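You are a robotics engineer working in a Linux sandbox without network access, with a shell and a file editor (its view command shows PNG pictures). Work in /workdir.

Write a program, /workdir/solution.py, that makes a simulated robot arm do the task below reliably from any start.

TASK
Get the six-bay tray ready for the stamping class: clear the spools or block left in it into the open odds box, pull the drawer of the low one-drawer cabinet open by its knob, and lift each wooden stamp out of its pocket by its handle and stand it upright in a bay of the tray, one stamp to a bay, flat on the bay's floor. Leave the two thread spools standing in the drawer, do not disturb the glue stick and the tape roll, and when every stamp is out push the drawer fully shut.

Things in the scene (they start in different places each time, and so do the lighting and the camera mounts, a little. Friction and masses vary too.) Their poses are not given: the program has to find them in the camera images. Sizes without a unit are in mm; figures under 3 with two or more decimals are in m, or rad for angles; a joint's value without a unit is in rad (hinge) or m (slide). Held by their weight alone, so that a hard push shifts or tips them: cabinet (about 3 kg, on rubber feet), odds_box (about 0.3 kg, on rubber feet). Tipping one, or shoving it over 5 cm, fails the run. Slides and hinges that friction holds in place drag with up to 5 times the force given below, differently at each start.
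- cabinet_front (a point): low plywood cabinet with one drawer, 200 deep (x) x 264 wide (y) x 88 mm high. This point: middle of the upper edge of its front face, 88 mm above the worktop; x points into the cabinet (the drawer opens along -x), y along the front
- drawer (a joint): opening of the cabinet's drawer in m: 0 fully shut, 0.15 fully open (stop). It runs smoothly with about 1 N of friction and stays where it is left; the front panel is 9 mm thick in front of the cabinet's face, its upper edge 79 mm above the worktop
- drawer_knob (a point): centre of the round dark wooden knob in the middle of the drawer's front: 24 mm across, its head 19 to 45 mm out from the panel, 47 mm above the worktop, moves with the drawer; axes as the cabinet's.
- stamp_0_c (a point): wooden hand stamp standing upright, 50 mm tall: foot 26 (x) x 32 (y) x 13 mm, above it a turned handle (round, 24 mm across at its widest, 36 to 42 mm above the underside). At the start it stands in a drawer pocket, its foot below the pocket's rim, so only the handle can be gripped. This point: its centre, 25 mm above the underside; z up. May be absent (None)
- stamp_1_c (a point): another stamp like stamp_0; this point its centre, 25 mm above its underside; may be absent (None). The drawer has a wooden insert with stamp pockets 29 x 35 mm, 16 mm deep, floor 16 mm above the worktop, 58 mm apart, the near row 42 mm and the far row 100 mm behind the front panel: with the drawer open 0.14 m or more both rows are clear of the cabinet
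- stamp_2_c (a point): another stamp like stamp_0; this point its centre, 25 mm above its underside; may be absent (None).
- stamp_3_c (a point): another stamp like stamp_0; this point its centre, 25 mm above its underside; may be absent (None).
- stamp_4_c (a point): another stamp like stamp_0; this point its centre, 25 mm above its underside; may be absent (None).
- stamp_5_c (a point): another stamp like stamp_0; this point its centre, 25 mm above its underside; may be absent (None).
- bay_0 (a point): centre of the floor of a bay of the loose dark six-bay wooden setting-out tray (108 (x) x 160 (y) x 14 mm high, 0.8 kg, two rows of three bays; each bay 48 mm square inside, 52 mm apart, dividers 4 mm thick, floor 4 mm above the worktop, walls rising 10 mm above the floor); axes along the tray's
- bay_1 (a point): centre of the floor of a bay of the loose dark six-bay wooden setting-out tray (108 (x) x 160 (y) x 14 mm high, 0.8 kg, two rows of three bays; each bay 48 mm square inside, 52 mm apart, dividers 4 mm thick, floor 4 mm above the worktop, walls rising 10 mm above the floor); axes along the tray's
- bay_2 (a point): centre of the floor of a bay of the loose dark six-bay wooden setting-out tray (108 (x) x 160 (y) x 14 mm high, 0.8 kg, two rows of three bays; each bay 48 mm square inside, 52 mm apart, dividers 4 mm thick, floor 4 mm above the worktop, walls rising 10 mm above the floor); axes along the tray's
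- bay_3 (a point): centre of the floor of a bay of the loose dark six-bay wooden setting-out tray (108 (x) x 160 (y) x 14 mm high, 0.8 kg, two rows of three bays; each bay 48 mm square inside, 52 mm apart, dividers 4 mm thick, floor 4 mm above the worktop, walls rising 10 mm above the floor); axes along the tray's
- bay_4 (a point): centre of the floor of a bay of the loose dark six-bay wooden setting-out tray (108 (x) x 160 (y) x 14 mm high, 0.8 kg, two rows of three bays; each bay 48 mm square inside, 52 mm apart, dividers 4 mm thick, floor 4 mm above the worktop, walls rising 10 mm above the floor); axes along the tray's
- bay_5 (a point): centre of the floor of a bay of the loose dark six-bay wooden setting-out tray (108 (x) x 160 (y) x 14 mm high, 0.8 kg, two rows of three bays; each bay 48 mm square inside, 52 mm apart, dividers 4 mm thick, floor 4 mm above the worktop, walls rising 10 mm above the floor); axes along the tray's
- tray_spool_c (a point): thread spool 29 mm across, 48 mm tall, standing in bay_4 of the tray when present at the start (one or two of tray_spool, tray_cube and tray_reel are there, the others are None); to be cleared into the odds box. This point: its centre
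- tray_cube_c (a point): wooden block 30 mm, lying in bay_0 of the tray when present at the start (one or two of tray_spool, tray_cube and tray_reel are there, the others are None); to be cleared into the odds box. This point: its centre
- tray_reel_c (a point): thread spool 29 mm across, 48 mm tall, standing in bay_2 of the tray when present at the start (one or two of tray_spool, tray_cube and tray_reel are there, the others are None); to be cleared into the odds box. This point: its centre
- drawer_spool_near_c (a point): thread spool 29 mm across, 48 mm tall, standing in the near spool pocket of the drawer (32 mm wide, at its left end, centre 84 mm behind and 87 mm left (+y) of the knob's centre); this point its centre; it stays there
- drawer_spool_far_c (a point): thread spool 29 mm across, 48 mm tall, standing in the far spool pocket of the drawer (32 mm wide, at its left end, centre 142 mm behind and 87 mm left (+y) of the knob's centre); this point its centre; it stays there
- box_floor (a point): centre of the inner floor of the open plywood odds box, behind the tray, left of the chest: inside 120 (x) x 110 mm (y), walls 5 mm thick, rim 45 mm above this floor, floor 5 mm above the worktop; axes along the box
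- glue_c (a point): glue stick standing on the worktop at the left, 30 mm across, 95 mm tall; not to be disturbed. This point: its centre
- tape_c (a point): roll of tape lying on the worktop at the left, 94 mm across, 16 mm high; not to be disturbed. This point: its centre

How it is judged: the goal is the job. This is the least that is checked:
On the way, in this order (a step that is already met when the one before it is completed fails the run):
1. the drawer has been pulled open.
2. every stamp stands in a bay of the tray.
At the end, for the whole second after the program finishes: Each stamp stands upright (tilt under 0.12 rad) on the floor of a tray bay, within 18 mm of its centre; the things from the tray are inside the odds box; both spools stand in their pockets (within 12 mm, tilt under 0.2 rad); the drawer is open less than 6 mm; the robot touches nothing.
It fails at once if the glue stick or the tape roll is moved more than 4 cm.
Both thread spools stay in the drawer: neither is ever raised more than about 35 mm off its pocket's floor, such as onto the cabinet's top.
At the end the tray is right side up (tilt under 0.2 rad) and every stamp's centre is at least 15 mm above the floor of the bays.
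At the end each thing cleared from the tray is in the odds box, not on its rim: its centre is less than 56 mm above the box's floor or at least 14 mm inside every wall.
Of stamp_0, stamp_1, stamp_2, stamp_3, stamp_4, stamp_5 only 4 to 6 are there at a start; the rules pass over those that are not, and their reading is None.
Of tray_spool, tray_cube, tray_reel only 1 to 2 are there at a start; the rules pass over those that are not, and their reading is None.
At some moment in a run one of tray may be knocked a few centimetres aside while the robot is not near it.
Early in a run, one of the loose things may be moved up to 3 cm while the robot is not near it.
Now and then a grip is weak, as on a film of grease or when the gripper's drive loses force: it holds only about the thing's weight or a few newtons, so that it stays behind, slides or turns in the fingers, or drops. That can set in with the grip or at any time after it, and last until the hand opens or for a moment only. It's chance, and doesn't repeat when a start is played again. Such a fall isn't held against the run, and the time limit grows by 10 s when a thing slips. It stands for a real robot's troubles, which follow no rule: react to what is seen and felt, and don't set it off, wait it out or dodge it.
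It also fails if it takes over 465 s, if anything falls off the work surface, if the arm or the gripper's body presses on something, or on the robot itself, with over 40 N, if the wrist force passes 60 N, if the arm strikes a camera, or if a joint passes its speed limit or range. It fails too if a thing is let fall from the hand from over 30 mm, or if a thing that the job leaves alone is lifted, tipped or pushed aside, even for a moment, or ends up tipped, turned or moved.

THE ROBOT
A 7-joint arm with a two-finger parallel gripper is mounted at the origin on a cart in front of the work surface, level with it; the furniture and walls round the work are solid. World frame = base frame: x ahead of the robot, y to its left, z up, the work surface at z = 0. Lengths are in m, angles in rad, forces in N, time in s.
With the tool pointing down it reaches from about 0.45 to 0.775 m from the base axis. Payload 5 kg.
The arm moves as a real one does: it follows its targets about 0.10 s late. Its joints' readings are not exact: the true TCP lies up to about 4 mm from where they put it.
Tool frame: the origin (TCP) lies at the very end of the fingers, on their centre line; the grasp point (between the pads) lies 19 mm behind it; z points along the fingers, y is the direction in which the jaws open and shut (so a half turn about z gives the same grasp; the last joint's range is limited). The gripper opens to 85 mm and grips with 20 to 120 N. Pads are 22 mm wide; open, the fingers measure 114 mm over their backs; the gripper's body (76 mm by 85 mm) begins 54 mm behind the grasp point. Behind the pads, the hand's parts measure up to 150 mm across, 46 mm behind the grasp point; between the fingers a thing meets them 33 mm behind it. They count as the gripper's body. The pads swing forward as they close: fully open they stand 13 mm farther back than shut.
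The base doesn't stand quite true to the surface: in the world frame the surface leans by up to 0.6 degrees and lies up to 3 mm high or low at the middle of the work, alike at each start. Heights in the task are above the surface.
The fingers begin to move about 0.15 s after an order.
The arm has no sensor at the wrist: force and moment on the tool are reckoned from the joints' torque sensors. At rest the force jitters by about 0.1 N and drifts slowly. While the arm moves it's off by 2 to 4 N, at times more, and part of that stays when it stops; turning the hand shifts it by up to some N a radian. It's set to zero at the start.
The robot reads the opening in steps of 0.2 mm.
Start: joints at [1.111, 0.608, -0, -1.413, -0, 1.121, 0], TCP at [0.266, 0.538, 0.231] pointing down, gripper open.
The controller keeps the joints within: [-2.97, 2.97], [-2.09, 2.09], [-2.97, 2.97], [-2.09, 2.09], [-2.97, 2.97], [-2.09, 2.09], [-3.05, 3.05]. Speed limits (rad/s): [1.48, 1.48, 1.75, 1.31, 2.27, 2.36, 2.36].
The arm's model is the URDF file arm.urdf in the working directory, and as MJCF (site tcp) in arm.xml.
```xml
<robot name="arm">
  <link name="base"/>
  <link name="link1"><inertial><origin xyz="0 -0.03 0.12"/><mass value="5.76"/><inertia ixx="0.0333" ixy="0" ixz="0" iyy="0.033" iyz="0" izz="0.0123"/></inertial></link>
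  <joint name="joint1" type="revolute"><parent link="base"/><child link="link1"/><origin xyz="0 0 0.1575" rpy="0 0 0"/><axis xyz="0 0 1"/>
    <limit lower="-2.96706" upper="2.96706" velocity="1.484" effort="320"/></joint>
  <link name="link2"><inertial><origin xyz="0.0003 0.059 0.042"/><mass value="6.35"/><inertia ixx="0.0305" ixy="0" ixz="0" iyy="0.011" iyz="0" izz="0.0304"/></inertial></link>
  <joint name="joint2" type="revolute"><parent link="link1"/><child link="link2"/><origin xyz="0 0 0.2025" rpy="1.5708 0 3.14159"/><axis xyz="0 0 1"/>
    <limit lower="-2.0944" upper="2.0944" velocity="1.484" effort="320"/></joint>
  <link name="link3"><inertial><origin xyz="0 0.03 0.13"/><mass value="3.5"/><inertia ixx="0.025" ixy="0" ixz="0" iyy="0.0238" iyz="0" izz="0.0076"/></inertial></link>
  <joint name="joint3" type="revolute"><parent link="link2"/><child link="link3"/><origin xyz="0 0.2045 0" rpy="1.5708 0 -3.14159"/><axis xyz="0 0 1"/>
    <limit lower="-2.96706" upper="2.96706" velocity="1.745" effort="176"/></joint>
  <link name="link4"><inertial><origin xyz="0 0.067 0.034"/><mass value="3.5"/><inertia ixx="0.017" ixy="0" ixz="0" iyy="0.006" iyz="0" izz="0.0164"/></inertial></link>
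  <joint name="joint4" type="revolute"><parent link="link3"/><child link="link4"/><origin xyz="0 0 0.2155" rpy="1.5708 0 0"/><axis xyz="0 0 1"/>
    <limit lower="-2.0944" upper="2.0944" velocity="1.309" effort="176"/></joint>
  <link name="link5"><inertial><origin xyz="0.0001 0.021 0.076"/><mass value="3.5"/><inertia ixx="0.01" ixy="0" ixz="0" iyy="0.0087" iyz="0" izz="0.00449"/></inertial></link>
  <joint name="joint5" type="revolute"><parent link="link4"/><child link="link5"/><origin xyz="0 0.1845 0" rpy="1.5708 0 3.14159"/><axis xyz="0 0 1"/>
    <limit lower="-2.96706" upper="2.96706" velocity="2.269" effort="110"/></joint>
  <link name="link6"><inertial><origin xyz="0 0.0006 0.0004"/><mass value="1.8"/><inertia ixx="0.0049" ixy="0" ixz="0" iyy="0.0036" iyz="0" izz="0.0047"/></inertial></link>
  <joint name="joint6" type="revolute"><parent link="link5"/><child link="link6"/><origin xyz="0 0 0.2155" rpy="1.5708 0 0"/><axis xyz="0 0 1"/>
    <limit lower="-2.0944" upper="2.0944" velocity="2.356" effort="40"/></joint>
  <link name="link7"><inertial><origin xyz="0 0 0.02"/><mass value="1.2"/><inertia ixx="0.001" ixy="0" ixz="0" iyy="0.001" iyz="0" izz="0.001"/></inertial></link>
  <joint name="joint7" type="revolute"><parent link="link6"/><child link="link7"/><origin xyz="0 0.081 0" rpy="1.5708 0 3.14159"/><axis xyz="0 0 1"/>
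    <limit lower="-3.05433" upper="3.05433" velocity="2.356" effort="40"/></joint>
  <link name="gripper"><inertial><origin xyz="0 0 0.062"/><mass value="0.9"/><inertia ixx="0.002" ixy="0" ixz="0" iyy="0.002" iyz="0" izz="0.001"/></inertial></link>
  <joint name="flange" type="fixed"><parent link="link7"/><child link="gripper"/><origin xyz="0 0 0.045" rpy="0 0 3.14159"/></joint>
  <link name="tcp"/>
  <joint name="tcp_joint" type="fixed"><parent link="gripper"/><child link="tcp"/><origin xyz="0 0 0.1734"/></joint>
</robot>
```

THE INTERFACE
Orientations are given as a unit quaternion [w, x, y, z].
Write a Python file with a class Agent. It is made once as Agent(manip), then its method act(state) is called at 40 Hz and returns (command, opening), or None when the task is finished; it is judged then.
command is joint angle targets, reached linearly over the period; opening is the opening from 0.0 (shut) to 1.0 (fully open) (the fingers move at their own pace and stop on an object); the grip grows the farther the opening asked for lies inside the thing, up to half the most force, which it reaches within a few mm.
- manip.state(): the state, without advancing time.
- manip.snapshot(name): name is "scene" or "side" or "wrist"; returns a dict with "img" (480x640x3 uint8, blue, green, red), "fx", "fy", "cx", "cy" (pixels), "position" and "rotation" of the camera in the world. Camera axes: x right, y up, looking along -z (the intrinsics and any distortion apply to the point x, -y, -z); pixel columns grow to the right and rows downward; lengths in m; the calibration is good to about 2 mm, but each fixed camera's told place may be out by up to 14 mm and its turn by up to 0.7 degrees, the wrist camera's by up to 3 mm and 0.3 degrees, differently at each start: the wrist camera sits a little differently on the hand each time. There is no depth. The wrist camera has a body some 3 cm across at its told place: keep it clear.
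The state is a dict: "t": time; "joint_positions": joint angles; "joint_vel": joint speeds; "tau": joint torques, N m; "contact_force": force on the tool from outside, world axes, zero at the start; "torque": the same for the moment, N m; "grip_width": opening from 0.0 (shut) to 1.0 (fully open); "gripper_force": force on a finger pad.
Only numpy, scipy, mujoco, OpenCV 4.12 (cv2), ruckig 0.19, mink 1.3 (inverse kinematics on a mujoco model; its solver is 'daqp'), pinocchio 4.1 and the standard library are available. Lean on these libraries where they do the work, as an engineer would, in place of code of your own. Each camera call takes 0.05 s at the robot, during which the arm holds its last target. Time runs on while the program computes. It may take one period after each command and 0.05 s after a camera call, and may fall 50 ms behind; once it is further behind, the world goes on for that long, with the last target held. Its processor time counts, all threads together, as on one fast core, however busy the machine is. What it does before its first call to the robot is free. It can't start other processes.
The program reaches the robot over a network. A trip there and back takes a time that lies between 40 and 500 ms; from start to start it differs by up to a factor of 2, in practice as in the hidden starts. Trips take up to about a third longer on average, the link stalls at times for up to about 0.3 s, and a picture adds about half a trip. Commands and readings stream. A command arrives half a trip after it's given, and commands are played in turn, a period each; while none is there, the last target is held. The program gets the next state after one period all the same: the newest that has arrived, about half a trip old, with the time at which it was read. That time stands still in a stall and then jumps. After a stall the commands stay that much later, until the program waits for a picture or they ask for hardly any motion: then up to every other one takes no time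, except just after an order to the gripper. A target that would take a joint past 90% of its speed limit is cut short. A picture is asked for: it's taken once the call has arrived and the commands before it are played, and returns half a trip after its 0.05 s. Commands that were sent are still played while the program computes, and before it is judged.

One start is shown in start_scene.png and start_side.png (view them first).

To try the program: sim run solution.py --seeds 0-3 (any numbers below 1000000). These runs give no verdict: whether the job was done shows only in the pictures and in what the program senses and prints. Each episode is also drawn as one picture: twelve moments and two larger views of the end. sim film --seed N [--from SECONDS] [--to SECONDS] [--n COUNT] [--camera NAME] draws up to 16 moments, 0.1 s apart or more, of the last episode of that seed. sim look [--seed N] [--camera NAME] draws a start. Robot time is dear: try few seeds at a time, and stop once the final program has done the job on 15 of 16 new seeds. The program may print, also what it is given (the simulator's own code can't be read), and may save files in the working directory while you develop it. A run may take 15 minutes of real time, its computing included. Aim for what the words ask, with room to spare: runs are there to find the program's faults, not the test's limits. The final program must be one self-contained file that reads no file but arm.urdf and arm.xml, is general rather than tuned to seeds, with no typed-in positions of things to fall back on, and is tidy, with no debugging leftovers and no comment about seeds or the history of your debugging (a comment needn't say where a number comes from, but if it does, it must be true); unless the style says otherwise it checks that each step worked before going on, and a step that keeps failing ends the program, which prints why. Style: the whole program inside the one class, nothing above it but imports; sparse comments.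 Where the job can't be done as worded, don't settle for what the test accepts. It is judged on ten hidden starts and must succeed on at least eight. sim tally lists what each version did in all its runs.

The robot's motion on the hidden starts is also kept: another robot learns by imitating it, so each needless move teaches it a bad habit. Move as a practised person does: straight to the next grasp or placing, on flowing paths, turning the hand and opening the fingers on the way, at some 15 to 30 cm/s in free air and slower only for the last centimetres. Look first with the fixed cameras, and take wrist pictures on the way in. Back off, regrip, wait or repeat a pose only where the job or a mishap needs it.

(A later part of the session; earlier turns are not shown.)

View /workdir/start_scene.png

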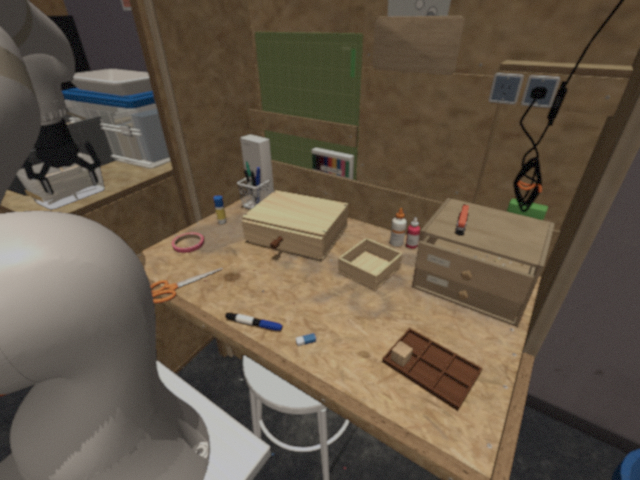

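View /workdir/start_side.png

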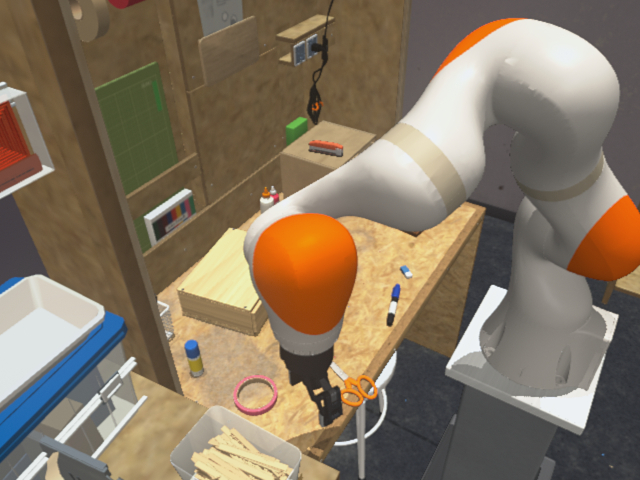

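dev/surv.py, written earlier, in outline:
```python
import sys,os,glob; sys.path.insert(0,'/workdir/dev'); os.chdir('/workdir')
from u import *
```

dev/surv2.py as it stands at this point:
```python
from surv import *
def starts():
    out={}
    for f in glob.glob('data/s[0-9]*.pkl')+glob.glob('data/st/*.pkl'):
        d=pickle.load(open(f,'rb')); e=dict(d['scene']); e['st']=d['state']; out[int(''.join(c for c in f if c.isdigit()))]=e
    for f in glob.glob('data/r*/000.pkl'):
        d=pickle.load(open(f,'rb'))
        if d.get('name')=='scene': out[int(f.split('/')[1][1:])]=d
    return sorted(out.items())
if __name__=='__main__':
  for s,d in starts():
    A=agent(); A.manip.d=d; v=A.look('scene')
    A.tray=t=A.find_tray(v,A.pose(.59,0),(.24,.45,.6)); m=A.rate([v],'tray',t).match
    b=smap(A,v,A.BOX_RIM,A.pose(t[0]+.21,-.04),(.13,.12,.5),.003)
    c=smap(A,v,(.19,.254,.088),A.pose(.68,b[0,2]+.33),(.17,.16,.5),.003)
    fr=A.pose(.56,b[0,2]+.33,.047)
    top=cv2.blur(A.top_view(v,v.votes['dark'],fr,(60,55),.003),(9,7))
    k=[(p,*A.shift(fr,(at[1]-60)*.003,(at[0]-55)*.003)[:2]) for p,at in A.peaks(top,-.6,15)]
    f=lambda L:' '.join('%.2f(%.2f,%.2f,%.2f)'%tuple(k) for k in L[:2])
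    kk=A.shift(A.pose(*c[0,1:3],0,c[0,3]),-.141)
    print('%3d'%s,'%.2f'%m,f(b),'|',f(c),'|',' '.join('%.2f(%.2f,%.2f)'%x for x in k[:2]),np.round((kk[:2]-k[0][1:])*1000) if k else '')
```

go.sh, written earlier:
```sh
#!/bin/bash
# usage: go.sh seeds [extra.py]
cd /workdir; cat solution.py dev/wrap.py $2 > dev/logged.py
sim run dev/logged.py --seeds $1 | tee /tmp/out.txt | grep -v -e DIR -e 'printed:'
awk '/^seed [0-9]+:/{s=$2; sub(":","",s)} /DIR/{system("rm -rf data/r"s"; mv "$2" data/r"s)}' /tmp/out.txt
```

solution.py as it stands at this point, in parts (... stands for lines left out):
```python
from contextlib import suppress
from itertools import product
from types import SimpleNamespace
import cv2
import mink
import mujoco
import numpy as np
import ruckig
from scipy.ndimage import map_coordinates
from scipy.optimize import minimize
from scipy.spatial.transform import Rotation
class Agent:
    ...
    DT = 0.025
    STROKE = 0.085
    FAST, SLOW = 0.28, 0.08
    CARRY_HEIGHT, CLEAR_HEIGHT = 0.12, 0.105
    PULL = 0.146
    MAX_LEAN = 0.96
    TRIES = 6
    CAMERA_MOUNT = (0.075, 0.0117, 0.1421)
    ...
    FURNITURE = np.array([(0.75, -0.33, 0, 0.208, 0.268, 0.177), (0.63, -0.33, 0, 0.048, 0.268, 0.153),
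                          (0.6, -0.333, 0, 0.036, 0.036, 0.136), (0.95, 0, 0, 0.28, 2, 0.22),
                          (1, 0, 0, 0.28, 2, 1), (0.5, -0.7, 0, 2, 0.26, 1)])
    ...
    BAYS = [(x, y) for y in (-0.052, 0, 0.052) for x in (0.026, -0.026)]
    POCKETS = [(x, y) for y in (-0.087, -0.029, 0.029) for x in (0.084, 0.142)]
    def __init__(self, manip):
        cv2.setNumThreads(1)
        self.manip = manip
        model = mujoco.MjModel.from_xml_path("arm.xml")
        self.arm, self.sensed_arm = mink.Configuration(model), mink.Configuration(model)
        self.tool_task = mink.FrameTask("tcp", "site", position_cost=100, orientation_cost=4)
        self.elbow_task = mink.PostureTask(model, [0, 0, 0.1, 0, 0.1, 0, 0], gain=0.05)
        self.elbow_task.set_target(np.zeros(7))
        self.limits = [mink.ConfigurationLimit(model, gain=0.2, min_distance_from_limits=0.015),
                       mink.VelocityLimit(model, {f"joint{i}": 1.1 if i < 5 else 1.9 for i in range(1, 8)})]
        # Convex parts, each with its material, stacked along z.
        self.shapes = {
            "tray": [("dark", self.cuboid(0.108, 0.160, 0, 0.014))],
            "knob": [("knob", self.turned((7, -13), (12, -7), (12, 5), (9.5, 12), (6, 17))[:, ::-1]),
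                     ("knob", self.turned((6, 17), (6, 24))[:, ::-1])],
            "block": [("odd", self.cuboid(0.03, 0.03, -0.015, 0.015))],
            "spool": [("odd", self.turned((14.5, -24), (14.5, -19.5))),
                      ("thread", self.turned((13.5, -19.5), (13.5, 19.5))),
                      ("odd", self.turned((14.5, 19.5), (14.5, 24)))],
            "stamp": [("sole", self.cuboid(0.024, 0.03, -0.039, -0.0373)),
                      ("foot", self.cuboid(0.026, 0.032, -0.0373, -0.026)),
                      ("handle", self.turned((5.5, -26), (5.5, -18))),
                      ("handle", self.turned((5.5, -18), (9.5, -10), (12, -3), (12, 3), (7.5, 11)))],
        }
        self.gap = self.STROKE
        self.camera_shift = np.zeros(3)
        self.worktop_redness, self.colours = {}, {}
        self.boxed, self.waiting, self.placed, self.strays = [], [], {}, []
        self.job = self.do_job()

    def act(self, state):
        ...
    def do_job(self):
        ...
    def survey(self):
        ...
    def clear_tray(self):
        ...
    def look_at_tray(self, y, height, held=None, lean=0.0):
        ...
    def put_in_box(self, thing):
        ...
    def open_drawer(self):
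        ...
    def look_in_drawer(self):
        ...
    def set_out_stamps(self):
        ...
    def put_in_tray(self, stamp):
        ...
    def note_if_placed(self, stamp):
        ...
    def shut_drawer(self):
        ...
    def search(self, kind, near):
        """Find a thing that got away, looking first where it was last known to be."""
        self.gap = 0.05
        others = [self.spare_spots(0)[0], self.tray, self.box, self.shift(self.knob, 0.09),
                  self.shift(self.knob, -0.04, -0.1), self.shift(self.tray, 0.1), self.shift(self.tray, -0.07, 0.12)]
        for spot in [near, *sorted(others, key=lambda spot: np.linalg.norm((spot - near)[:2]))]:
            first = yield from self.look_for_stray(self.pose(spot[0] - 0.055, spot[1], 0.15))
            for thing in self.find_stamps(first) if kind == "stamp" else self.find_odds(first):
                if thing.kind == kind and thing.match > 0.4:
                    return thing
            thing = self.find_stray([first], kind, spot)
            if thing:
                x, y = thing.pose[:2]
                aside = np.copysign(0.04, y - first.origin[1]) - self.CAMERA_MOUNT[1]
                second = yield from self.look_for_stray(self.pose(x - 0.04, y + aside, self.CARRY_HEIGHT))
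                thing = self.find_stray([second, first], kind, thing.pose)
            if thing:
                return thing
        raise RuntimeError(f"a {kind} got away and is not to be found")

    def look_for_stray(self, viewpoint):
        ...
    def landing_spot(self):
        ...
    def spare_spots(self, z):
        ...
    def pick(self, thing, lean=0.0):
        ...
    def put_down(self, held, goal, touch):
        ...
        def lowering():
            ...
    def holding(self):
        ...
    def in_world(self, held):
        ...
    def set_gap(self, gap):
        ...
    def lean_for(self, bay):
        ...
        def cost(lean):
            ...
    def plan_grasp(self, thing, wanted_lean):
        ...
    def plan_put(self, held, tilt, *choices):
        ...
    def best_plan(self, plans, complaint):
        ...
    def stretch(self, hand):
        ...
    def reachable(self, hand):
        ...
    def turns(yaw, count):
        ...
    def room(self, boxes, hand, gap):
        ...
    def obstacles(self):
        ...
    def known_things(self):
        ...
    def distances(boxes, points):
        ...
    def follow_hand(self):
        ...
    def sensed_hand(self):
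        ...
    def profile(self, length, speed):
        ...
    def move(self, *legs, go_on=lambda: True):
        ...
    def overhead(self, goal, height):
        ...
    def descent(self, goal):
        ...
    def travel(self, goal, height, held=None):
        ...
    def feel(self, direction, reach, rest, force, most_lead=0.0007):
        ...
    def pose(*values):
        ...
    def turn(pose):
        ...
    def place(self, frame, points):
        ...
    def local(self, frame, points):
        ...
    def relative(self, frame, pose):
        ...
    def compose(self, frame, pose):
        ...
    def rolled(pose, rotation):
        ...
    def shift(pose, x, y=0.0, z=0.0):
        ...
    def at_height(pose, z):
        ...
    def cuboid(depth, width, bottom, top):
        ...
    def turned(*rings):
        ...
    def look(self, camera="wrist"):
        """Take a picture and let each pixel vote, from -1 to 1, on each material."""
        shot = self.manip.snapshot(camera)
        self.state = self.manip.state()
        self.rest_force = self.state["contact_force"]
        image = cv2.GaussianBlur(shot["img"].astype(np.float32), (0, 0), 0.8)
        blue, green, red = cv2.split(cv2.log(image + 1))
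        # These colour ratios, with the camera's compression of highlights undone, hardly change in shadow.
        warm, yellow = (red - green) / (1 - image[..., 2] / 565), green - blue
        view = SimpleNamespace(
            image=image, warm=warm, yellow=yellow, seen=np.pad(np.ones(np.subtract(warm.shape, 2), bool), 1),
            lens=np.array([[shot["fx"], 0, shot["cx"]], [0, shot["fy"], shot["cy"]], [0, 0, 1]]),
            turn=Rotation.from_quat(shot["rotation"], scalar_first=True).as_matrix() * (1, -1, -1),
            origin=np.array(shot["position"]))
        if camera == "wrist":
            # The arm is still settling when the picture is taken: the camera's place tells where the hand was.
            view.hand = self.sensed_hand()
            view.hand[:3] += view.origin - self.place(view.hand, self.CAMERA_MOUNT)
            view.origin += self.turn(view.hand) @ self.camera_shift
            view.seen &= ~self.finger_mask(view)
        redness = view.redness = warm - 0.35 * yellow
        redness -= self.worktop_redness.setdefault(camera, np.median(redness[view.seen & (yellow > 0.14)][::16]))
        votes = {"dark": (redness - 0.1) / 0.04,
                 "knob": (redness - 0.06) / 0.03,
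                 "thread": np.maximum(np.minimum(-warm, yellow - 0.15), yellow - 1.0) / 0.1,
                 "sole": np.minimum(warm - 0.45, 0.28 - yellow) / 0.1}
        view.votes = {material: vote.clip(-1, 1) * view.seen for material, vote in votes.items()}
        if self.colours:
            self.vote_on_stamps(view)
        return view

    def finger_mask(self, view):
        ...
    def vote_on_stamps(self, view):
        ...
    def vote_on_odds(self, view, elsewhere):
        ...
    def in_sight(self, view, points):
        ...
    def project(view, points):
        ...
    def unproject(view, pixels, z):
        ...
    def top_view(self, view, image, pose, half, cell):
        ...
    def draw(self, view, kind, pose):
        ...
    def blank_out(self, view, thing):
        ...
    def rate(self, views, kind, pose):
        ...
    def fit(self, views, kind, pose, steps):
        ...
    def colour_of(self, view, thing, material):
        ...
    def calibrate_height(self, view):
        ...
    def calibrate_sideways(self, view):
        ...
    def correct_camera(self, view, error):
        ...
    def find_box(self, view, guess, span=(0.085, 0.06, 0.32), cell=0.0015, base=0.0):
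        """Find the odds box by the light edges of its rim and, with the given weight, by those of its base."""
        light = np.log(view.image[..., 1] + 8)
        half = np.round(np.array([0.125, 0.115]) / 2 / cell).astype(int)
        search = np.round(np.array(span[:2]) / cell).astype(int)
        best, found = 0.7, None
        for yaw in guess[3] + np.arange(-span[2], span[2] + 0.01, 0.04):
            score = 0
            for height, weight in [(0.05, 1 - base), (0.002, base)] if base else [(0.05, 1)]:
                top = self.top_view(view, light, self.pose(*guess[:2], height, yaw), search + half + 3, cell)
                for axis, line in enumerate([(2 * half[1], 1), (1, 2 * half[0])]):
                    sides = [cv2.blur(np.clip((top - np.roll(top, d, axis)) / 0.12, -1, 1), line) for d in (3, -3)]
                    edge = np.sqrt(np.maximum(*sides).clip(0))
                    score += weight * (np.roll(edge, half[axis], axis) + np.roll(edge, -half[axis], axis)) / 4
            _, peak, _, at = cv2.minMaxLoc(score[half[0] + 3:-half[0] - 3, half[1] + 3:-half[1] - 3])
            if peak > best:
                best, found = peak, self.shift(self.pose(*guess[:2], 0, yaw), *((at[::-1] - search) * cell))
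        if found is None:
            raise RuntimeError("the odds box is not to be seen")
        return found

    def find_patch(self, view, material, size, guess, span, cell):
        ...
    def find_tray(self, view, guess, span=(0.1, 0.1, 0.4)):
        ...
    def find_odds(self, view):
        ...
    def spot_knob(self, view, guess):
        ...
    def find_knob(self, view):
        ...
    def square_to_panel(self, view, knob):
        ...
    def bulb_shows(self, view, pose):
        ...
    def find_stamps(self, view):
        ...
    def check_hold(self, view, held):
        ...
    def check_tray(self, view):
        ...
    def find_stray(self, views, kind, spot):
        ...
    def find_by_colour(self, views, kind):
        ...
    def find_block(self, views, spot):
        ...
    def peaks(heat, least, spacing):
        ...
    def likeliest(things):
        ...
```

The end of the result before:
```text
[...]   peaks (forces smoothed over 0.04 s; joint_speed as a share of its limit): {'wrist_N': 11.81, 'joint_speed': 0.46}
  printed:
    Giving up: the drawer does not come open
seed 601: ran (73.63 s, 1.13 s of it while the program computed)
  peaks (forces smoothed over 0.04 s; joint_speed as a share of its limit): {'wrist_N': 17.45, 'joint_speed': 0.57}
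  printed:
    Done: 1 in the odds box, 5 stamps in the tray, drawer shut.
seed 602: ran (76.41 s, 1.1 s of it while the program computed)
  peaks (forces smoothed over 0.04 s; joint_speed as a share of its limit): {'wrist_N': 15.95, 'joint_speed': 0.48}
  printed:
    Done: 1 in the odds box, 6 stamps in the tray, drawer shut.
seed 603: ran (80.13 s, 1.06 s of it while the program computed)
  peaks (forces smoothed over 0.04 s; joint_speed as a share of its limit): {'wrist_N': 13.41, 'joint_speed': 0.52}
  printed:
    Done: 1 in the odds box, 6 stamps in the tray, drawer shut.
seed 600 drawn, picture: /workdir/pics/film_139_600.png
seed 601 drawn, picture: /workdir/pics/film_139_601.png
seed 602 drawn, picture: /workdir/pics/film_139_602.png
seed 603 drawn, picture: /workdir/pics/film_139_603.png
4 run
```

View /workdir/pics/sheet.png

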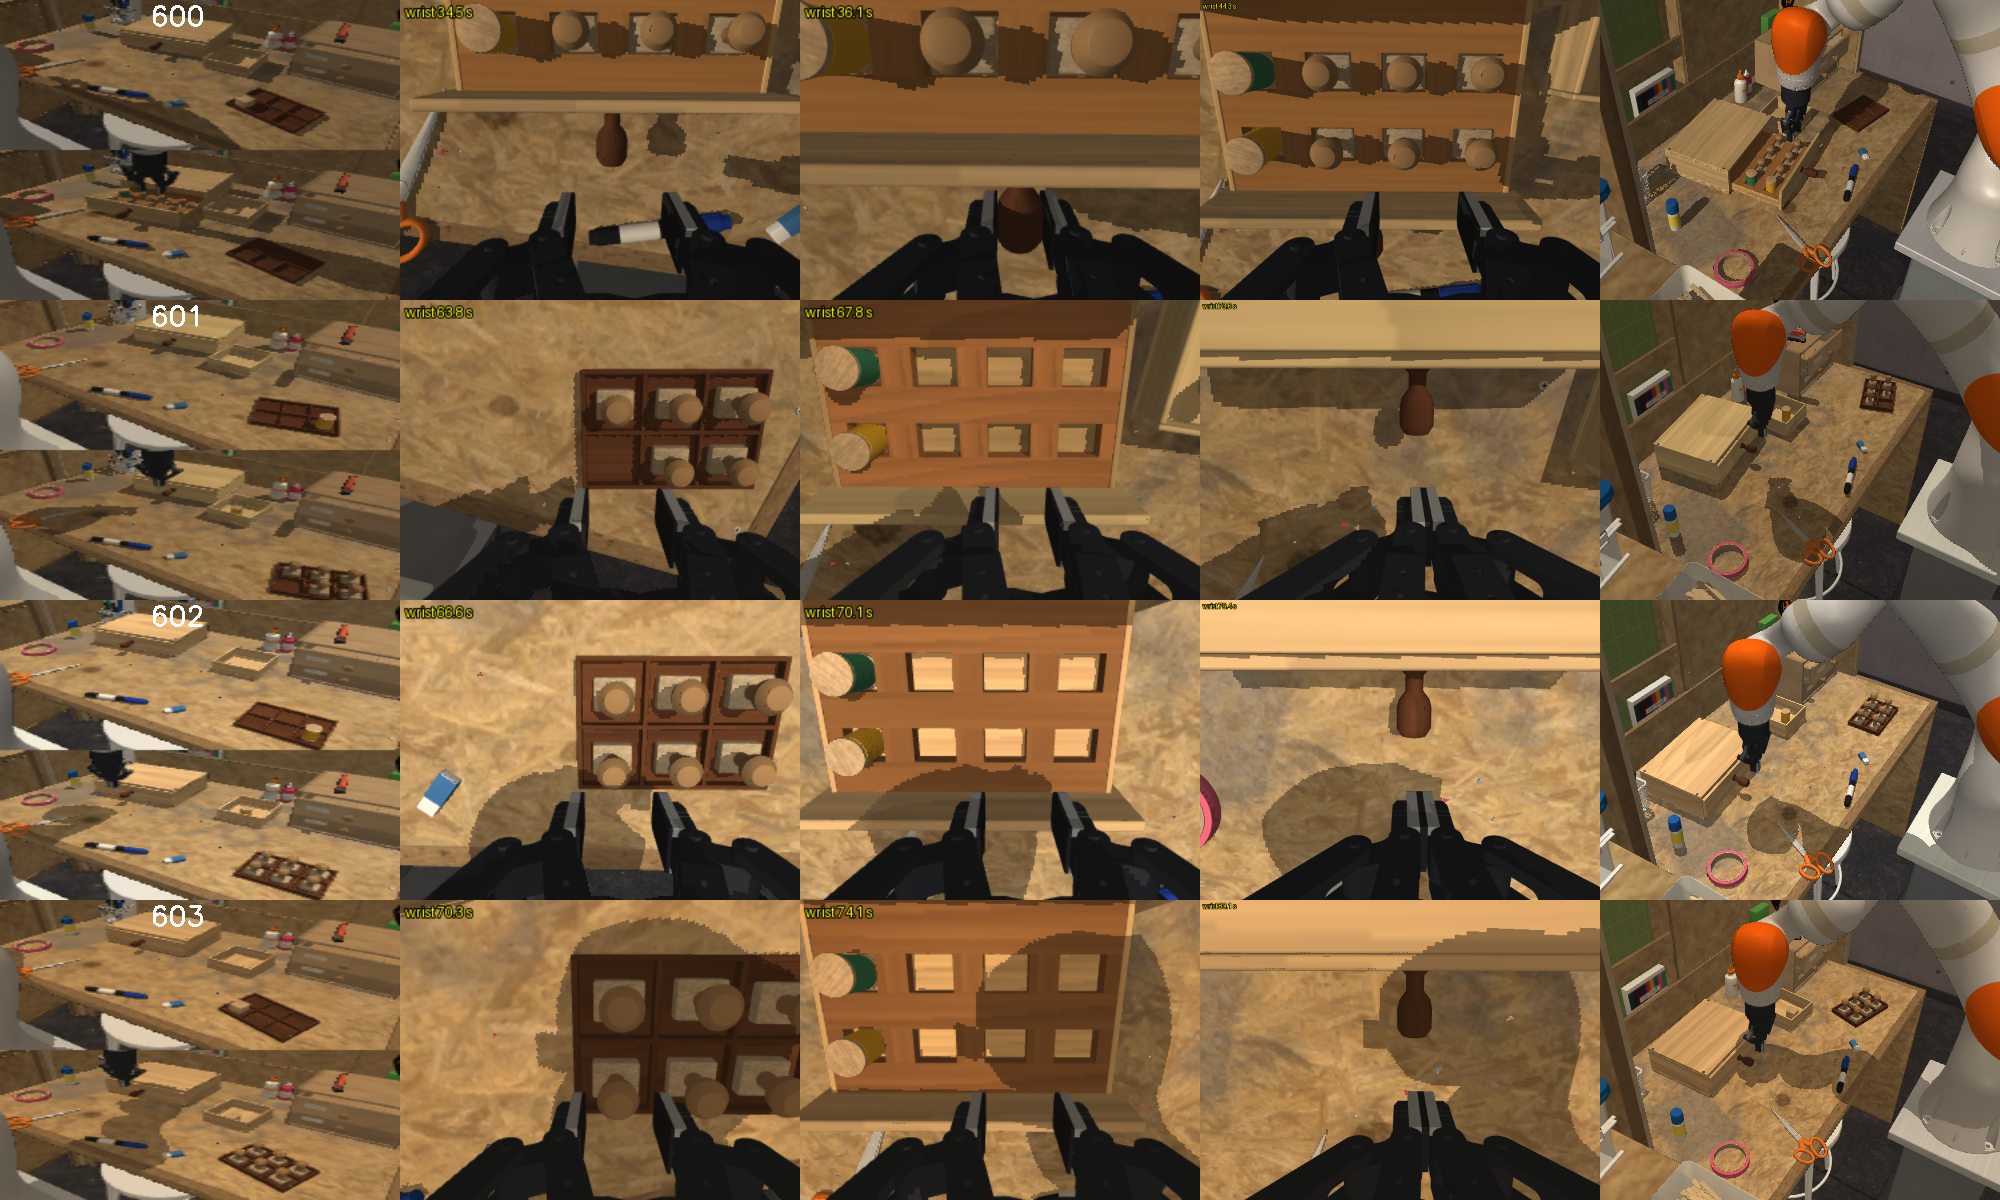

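```bash
cd /workdir && echo "def SABOTAGE(s,r): return None if s.state['t']>23 else r" > /tmp/cut.py; dev/go.sh 600 /tmp/cut.py; cut -c1-130 data/r600/log.txt; grep -h 'look_in_drawer (' data/r*/log.txt | grep -o '\-0\.1[0-9]*' | sort | uniq -c; cd dev; python - <<'E'
from surv import *
ims=[]
for n in (3,4):
    d=pic(600,n); A=agent(); v=load(A,d); r=v.redness; ims+=[d['img'],cv2.applyColorMap(((r+.1)*600).clip(0,255).astype(np.uint8),cv2.COLORMAP_JET),(np.dstack([v.votes['dark']]*3).clip(0)*255).astype(np.uint8)]
mont(ims,3,1)
E
```

View /workdir/pics/m.png

```text
seed 600: ran (24.9 s, 0.21 s of it while the program computed)
  peaks (forces smoothed over 0.04 s; joint_speed as a share of its limit): {'wrist_N': 11.74, 'joint_speed': 0.46}
seed 600 drawn, picture: /workdir/pics/film_140_600.png
1 run
0.00 pic 0 scene survey
0.49 fit tray [ 0.4639 -0.2579  0.     -0.225   0.      0.    ] v=2145 m=0.62 a=3484
4.03 travel ('', 0.0, 47.9)
4.03 pic 1 wrist look_at_tray
4.92 fit tray [ 0.4586 -0.2557  0.     -0.2213  0.      0.    ] v=43180 m=0.82 a=52954
4.92 fit tray [ 0.4586 -0.2558 -0.0035 -0.2203  0.      0.    ] v=44231 m=0.86 a=51677
4.92 correct_camera [-0.      0.      0.0035]
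4.92 fit block [ 0.4429 -0.1979  0.019  -0.288   0.      0.    ] v=3438 m=0.91 a=3758
4.92 fit spool [ 0.4522 -0.2042  0.028  -0.2203  0.      0.    ] v=1691 m=0.85 a=3449
4.92 plan_grasp namespace(hand=array([ 0.4429, -0.1979,  0.019 , -0.288 ,  0.    ,  0.    ]), width=np.float64(0.03000000000000000
8.30 travel ('', 29.5, 29.2)
8.30 pic 2 wrist put_in_box
9.05 plan_put [ 0.6127 -0.0704  0.022   0.04    0.      0.    ]
10.15 put_down 
11.88 travel ('', 0.0, 46.0)
11.88 pic 3 wrist open_drawer
12.53 correct_camera [ 0.0026 -0.0012  0.0035]
12.53 fit knob [0.5696 0.1354 0.047  0.     0.     0.    ] v=2956 m=0.88 a=3353
12.53 square_to_panel [0.5696 0.1354 0.047  0.152  0.     0.    ]
12.53 fit knob [0.5699 0.135  0.047  0.152  0.     0.    ] v=3173 m=0.94 a=3365
16.66 travel ('', 0.0, 41.9)
16.66 pic 4 wrist look_in_drawer
17.48 look_in_drawer (array([-0.1285,  0.    ,  0.    ]), 0)
18.26 travel ('', 0.0, 46.0)
18.26 pic 5 wrist open_drawer
18.98 fit knob [0.426  0.1128 0.047  0.152  0.     0.    ] v=3120 m=0.95 a=3277
21.82 travel ('', 0.0, 41.9)
21.82 pic 6 wrist look_in_drawer
22.50 look_in_drawer (array([-0.1305,  0.    ,  0.    ]), 0)
      1 -0.1285
      1 -0.1305
      1 -0.142
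      1 -0.1425
      2 -0.1435
      3 -0.144
      9 -0.1445
     19 -0.145
      5 -0.1455
      6 -0.146
      1 -0.1465
      1 -0.147
```

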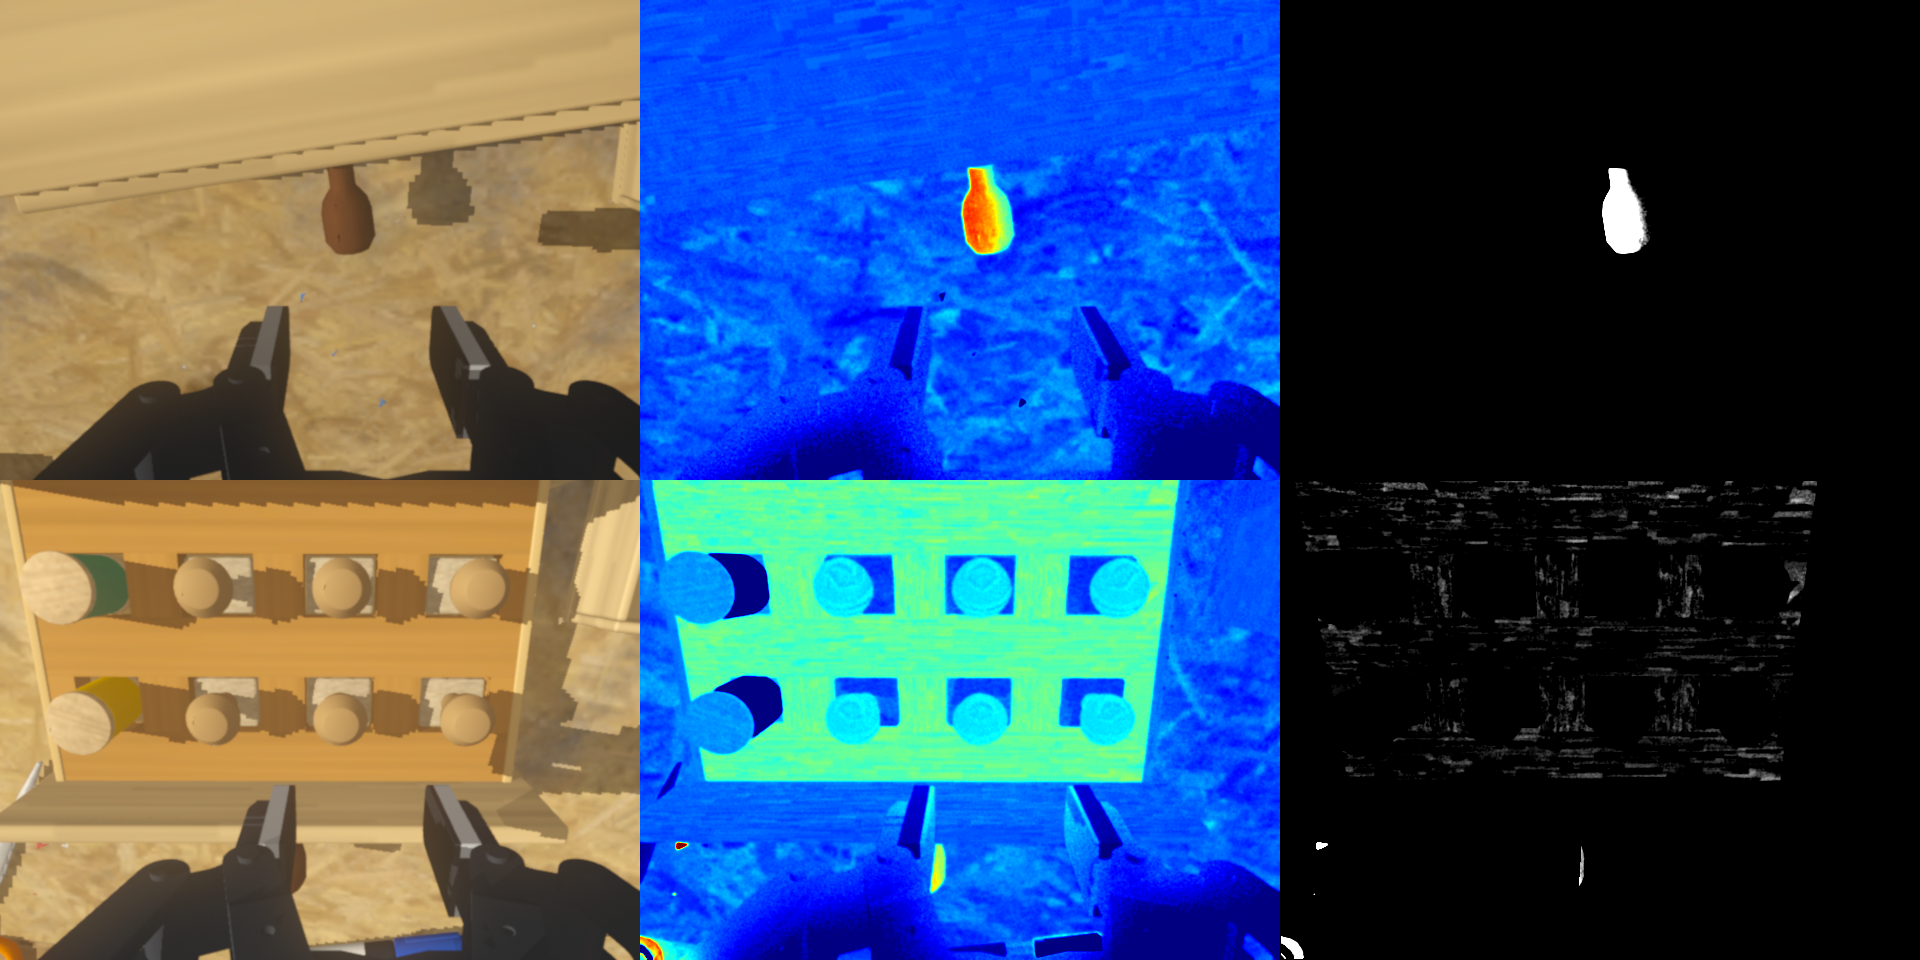

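```bash
cd /workdir/dev; cat > au.py <<'E'
from surv import *
from types import SimpleNamespace as S
for r in sorted(glob.glob('data/r*')):
    s=r[6:]
    if s in('0','10','11'): continue
    row=None
    for f in sorted(glob.glob(r+'/*.pkl')):
        d=pickle.load(open(f,'rb')); d.get('attrs',{})['colours']={}
        if f.endswith('001.pkl'):
            A=agent(); v=load(A,d); m=v.seen&(v.yellow>.14); w0,y0=np.median(v.warm[m]),np.median(v.yellow[m])
            t=A.find_tray(v,A.tray); tw=np.percentile(A.top_view(v,v.warm,t,(45,70),.001),30); wt=A.top_view(v,v.warm,A.shift(t,0,.13),(50,30),.001); w99=np.percentile(wt,99.5)
        if d.get('by')=='look_in_drawer':
            A=agent(); v=load(A,d); g=lambda L,x,y,z,h:A.top_view(v,L,A.at_height(A.shift(A.knob,x,y),z),h,.001)
            ins=[np.percentile(g(L,.051,-.03,.032,(5,80)),p) for L,p in((v.redness,10),(v.warm,10),(v.yellow,95))]
            if ins[1]-w0<.1: continue
            pan=np.median(g(v.warm,.034,-.03,.032,(3,80))); A.find_stamps(v); h=A.colours.get('handle',[np.nan]*2)
            th=A.colour_of(v,S(kind='spool',pose=A.at_height(A.shift(A.knob,.084,.087),.04)),'thread'); tg=A.colour_of(v,S(kind='spool',pose=A.at_height(A.shift(A.knob,.142,.087),.04)),'thread')
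            print('%4s top w%.2f y%.2f +%.2f| insert red %.2f dw %.2f y %.2f | tray dw %.2f | panel %.2f handle %.2f y%.2f| yel dw %.2f y %.2f | green %.2f %.2f'%(s,w0,y0,w99-w0,ins[0],ins[1]-w0,ins[2],tw-w0,pan-w0,h[0]-w0,h[1],th[0]-w0,th[1],*tg)); break
E
python au.py
```

```text
   1 top w0.32 y0.47 +0.04| insert red 0.20 dw 0.31 y 0.83 | tray dw 0.32 | panel -0.06 handle 0.09 y0.55| yel dw 0.14 y 4.70 | green -0.46 0.50
 100 top w0.30 y0.46 +0.05| insert red 0.13 dw 0.24 y 0.84 | tray dw 0.34 | panel -0.01 handle 0.09 y0.55| yel dw 0.17 y 2.33 | green 0.11 0.55
 110 top w0.28 y0.43 +0.05| insert red 0.16 dw 0.28 y 0.76 | tray dw 0.35 | panel 0.00 handle 0.08 y0.51| yel dw 0.14 y 4.65 | green -0.76 0.45
 111 top w0.33 y0.51 +0.05| insert red 0.13 dw 0.24 y 0.83 | tray dw 0.28 | panel -0.01 handle 0.08 y0.57| yel dw 0.13 y 4.97 | green -0.75 0.50
  12 top w0.25 y0.39 +0.06| insert red 0.18 dw 0.29 y 0.69 | tray dw 0.29 | panel -0.05 handle 0.08 y0.47| yel dw 0.14 y 4.58 | green -0.83 0.41
  13 top w0.25 y0.39 +0.05| insert red 0.16 dw 0.26 y 0.71 | tray dw 0.33 | panel 0.03 handle 0.08 y0.47| yel dw 0.15 y 4.83 | green -0.34 0.42
  14 top w0.30 y0.44 +0.05| insert red 0.16 dw 0.24 y 0.71 | tray dw 0.24 | panel -0.04 handle 0.08 y0.50| yel dw 0.13 y 4.74 | green -0.30 0.45
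  15 top w0.29 y0.44 +0.05| insert red 0.17 dw 0.27 y 0.73 | tray dw 0.36 | panel 0.00 handle 0.08 y0.51| yel dw 0.13 y 2.76 | green 0.01 0.51
  16 top w0.29 y0.44 +0.05| insert red 0.18 dw 0.27 y 0.74 | tray dw 0.36 | panel -0.03 handle 0.09 y0.51| yel dw 0.15 y 4.68 | green -0.67 0.46
  17 top w0.32 y0.52 +0.05| insert red 0.12 dw 0.25 y 0.89 | tray dw 0.37 | panel -0.03 handle 0.09 y0.60| yel dw 0.15 y 4.62 | green -0.76 0.53
  19 top w0.28 y0.43 +0.05| insert red 0.15 dw 0.26 y 0.80 | tray dw 0.35 | panel -0.06 handle 0.08 y0.50| yel dw 0.14 y 4.69 | green -0.78 0.44
   2 top w0.28 y0.44 +0.06| insert red 0.13 dw 0.26 y 0.81 | tray dw 0.35 | panel -0.04 handle 0.08 y0.50| yel dw 0.14 y 4.49 | green -0.79 0.45
  20 top w0.27 y0.41 +0.06| insert red 0.18 dw 0.25 y 0.61 | tray dw 0.21 | panel -0.04 handle 0.07 y0.46| yel dw 0.13 y 4.92 | green -0.54 0.42
 205 top w0.27 y0.41 +0.06| insert red 0.19 dw 0.28 y 0.67 | tray dw 0.34 | panel -0.04 handle 0.08 y0.48| yel dw 0.14 y 4.82 | green -0.78 0.43
  21 top w0.27 y0.40 +0.06| insert red 0.17 dw 0.29 y 0.73 | tray dw 0.36 | panel -0.06 handle 0.08 y0.47| yel dw 0.14 y 4.49 | green -0.80 0.43
  22 top w0.30 y0.47 +0.04| insert red 0.20 dw 0.31 y 0.79 | tray dw 0.35 | panel -0.06 handle 0.07 y0.53| yel dw 0.13 y 4.53 | green -0.78 0.47
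  23 top w0.32 y0.49 +0.05| insert red 0.13 dw 0.26 y 0.87 | tray dw 0.36 | panel -0.05 handle 0.08 y0.55| yel dw 0.14 y 4.72 | green -0.72 0.48
   3 top w0.26 y0.40 +0.04| insert red 0.14 dw 0.22 y 0.71 | tray dw 0.27 | panel -0.01 handle 0.07 y0.47| yel dw 0.14 y 4.75 | green -0.74 0.42
 301 top w0.30 y0.44 +0.05| insert red 0.15 dw 0.24 y 0.77 | tray dw 0.32 | panel -0.05 handle 0.09 y0.53| yel dw 0.15 y 4.70 | green -0.31 0.47
 307 top w0.29 y0.45 +0.06| insert red 0.19 dw 0.29 y 0.74 | tray dw 0.39 | panel 0.01 handle 0.08 y0.51| yel dw 0.14 y 4.70 | green -0.80 0.46
 405 top w0.25 y0.40 +0.05| insert red 0.13 dw 0.23 y 0.68 | tray dw 0.25 | panel -0.05 handle 0.08 y0.48| yel dw 0.15 y 1.87 | green 0.03 0.48
 406 top w0.29 y0.44 +0.05| insert red 0.19 dw 0.32 y 0.83 | tray dw 0.39 | panel 0.02 handle 0.09 y0.52| yel dw 0.14 y 4.54 | green -0.78 0.46
   6 top w0.25 y0.41 +0.06| insert red 0.13 dw 0.26 y 0.77 | tray dw 0.35 | panel 0.01 handle 0.09 y0.51| yel dw 0.15 y 4.40 | green -0.86 0.46
 600 top w0.27 y0.40 +0.05| insert red 0.09 dw 0.21 y 0.74 | tray dw 0.29 | panel 0.01 handle 0.08 y0.47| yel dw 0.14 y 1.80 | green -0.21 0.44
   7 top w0.28 y0.42 +0.04| insert red 0.16 dw 0.26 y 0.74 | tray dw 0.34 | panel 0.03 handle 0.08 y0.50| yel dw 0.14 y 4.54 | green -0.78 0.44
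   8 top w0.34 y0.53 +0.07| insert red 0.14 dw 0.29 y 0.95 | tray dw 0.39 | panel -0.03 handle 0.09 y0.61| yel dw 0.14 y 4.50 | green -0.72 0.51
```

```bash
cd /workdir && cp solution.py dev/v29.py && python - <<'E'
s=open('solution.py').read()
def rep(a,b):
    global s
    assert s.count(a)==1,a
    s=s.replace(a,b)
a=s.index("        redness = view.redness ="); b=s.index('                 "sole": np.minimum')
s=s[:a]+'''        if camera not in self.worktop:
            self.worktop[camera] = [np.median(layer[view.seen & (yellow > 0.14)][::16])
                                    for layer in (warm, warm - 0.35 * yellow)]
        warmth, view.redness = warm - self.worktop[camera][0], warm - 0.35 * yellow - self.worktop[camera][1]
        votes = {"dark": np.maximum(view.redness - 0.1, np.minimum(warmth - 0.155, 1.15 - yellow)) / 0.04,
                 "knob": (view.redness - 0.06) / 0.03,
                 "thread": np.maximum(np.minimum(-warm, yellow - 0.15), yellow - 1.15) / 0.1,
'''+s[b:]
rep("self.worktop_redness, self.colours","self.worktop, self.colours")
rep("> 0.141:","> 0.14:")
open('solution.py','w').write(s)
E
cd dev; cat > cmp.py <<'E'
from surv2 import *
import v29,copy,collections
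from types import SimpleNamespace as S
from multiprocessing import Pool
def res(A,d,col,wt):
    d=copy.deepcopy(d); d['attrs']['colours']=dict(col); d['attrs'].pop('worktop',0); A.worktop=wt; v=load(A,d); o={}
    try:
        if d['by']=='look_at_tray':
            if col and d['st']['gripper_force']>5:
                h=S(pose=A.pose(0,0,d['depth'],0,-v.hand[4])); A.check_hold(v,h); o['hold']=h.pose
            A.tray=A.find_tray(v,A.tray); o['tray']=A.tray[:2].copy()
            if d['n']==1: A.calibrate_height(v); o['cal']=A.camera_shift
            if not col: O=A.find_odds(v); o['odds']=np.array([[*x.pose[:3],x.match>.3] for x in O]); o['m']=min([x.match for x in O],default=1)
            else: A.strays=[]; o['chk']=np.array([len(A.check_tray(v)),len(A.strays)])
        if d['by']=='look_in_drawer':
            A.travel=lambda *a:iter(()); list(A.look_in_drawer()); o['knob']=A.knob[:2]; o['st']=np.array([x.pose[:2] for x in A.waiting]); col.update(A.colours)
        if d['by']=='look_for_stray':
            for t in A.known_things(): A.blank_out(v,t)
            t=A.find_stray([v],'stamp' if col else 'spool',A.hand); o['stray']=t.pose[:3] if t else np.zeros(0)
    except RuntimeError as e: o['err']=np.ones(1)
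    return o
def one(r):
    out=[]; c1,c2,wt={},{},{}
    for f in sorted(glob.glob(r+'/*.pkl'))[1:]:
        d=pickle.load(open(f,'rb')); d['n']=int(f[-7:-4]); d['depth']=.011 if int(r[6:])>400 else .018
        try: a,b=res(v29.Agent(FM()),d,c1,{}),res(agent(),d,c2,wt)
        except Exception as e: out.append(('EXC',0,f+repr(e)[:50])); continue
        for k in set(a)|set(b):
            if k=='m': out.append(('oddmatch',-b[k],f))
            elif k not in a or k not in b or a[k].shape!=b[k].shape: out.append((k,9,f))
            elif a[k].size: out.append((k,float(np.abs(a[k]-b[k]).max()),f))
    return out
if __name__=='__main__':
    R=collections.defaultdict(list)
    for o in Pool(4).map(one,[r for r in glob.glob('data/r*') if r[6:] not in('0','10','11')]):
        for k,x,f in o: R[k].append((round(float(x),4),f[5:]))
    for k,L in R.items(): print(k,len(L),np.median([x for x,_ in L]),sorted(L)[-5:])
    e=[]
    for s,d in starts():
        A=agent(); A.manip.d=d; B=v29.Agent(A.manip); A.survey(); B.survey(); e.append([np.abs(getattr(A,k)-getattr(B,k))[:2].max() for k in('tray','box','knob')])
    print(len(e),np.max(e,0))
E
python cmp.py
```

```text
tray 185 0.0 [(0.0001, 'r111/007.pkl'), (0.0001, 'r111/009.pkl'), (0.0001, 'r16/006.pkl'), (0.0001, 'r6/014.pkl'), (0.0004, 'r6/001.pkl')]
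cal 26 0.0 [(0.0, 'r600/001.pkl'), (0.0, 'r7/001.pkl'), (0.0001, 'r17/001.pkl'), (0.0001, 'r6/001.pkl'), (0.0001, 'r8/001.pkl')]
oddmatch 40 -0.90365 [(-0.8321, 'r2/001.pkl'), (-0.8257, 'r17/001.pkl'), (-0.8242, 'r1/001.pkl'), (-0.7968, 'r12/001.pkl'), (-0.658, 'r15/001.pkl')]
odds 40 0.0 [(0.0002, 'r23/001.pkl'), (0.0003, 'r17/001.pkl'), (0.0003, 'r20/001.pkl'), (0.0003, 'r406/001.pkl'), (0.0004, 'r6/005.pkl')]
stray 51 0.0 [(0.0002, 'r405/016.pkl'), (0.0005, 'r405/012.pkl'), (0.0009, 'r6/027.pkl'), (0.001, 'r405/018.pkl'), (9.0, 'r2/002.pkl')]
st 31 0.0 [(0.0001, 'r3/008.pkl'), (0.0002, 'r111/006.pkl'), (0.0002, 'r405/006.pkl'), (9.0, 'r600/004.pkl'), (9.0, 'r600/006.pkl')]
knob 53 0.0 [(0.0005, 'r3/008.pkl'), (0.0005, 'r3/017.pkl'), (0.0005, 'r405/006.pkl'), (0.0143, 'r600/006.pkl'), (0.0163, 'r600/004.pkl')]
chk 145 0.0 [(0.0, 'r8/008.pkl'), (0.0, 'r8/014.pkl'), (0.0, 'r8/019.pkl'), (0.0, 'r8/021.pkl'), (0.0, 'r8/022.pkl')]
hold 120 0.0 [(0.0, 'r8/008.pkl'), (0.0, 'r8/014.pkl'), (0.0, 'r8/019.pkl'), (0.0, 'r8/021.pkl'), (0.0084, 'r405/017.pkl')]
57 [0.0001 0.     0.    ]
```

```bash
cd /workdir; sed -i 's/best, found = 0.7, None/best, found = 0.66, None/' solution.py; cd dev; python - <<'E'
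from cmp import *
import re
wt={}
for n in (1,2):
    d=pic(2,n); d['n']=n; d['depth']=.018; print(res(v29.Agent(FM()),d,{},{}),res(agent(),d,{},wt))
A=agent(); num=lambda t:np.array([float(x) for x in re.findall(r'-?\d+\.\d*',t)])
for f in sorted(glob.glob('data/r*/log.txt')):
    L=open(f).read().splitlines(); K=[l for l in L if 'fit knob' in l]; Fe=[l for l in L if ' feel ' in l]; C=[l for l in L if 'correct_camera' in l]
    if len(K)>1 and Fe and float(K[-1].split()[0])>float(Fe[-1].split()[0]):
        k=num([l for l in L if 'square_to' in l][0].split('[')[1])[:6] if any('square_to' in l for l in L) else None
        if k is None: continue
        print(f[5:9],'stop at %.1f'%(1000*A.local(k,num(Fe[-1].split('[')[1])[:3])[0]),'seen %.1f'%(1000*A.local(k,num(K[-1].split('[')[1])[:3])[0]),len(C),C[-1].split('camera')[1])
E
```

```text
{'tray': array([ 0.4489, -0.2803]), 'cal': array([-0.    ,  0.    ,  0.0038]), 'odds': array([[ 0.4027, -0.321 ,  0.028 ,  1.    ],
       [ 0.475 , -0.2902,  0.028 ,  1.    ]]), 'm': np.float64(0.8745984493698205)} {'tray': array([ 0.4489, -0.2803]), 'cal': array([-0.    ,  0.    ,  0.0038]), 'odds': array([[ 0.4027, -0.321 ,  0.028 ,  1.    ],
       [ 0.475 , -0.2902,  0.028 ,  1.    ]]), 'm': np.float64(0.8320913409659876)}
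{'stray': array([ 0.4041, -0.3235,  0.0357])} {'stray': array([], dtype=float64)}
r100 stop at -22.7 seen 1.0 2  [ 0.0049 -0.0001  0.004 ]
r110 stop at -24.1 seen 0.4 2  [0.0042 0.0001 0.0017]
r111 stop at -23.4 seen 0.1 2  [0.0035 0.0007 0.0037]
r12/ stop at -24.3 seen -0.2 2  [0.0021 0.0001 0.0028]
r15/ stop at -23.5 seen 0.2 2  [ 0.0025 -0.0024  0.0023]
r16/ stop at -23.4 seen 0.2 2  [ 0.0042 -0.0002  0.0017]
r17/ stop at -23.6 seen -0.1 2  [ 0.0007 -0.0002  0.0018]
r19/ stop at -24.4 seen -0.2 2  [ 0.0034 -0.0013  0.0036]
r2/l stop at -24.4 seen 0.2 2  [0.0051 0.0006 0.0038]
r20/ stop at -23.4 seen 0.1 2  [0.003  0.0004 0.0033]
r205 stop at -23.1 seen 0.6 2  [ 0.0004 -0.0013  0.0028]
r21/ stop at -22.4 seen 1.2 2  [0.0017 0.0005 0.003 ]
r22/ stop at -24.4 seen -1.0 2  [0.0039 0.0004 0.0048]
r23/ stop at -23.4 seen 0.3 2  [0.0031 0.0005 0.0007]
r3/l stop at -24.5 seen -0.3 2  [0.0027 0.0002 0.0027]
r301 stop at -22.9 seen 0.7 2  [ 0.0035 -0.0004  0.0039]
r307 stop at -23.2 seen 0.3 2  [0.0007 0.0037 0.0039]
r405 stop at -21.6 seen 1.6 2  [0.0031 0.0014 0.0042]
r406 stop at -23.2 seen 0.6 2  [0.0017 0.0018 0.005 ]
r6/l stop at -22.8 seen 1.3 2  [0.0032 0.0012 0.0023]
r7/l stop at -24.3 seen -0.5 2  [ 0.0028 -0.0006  0.003 ]
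r8/l stop at -24.4 seen 0.4 2  [ 0.0036 -0.001   0.003 ]
```

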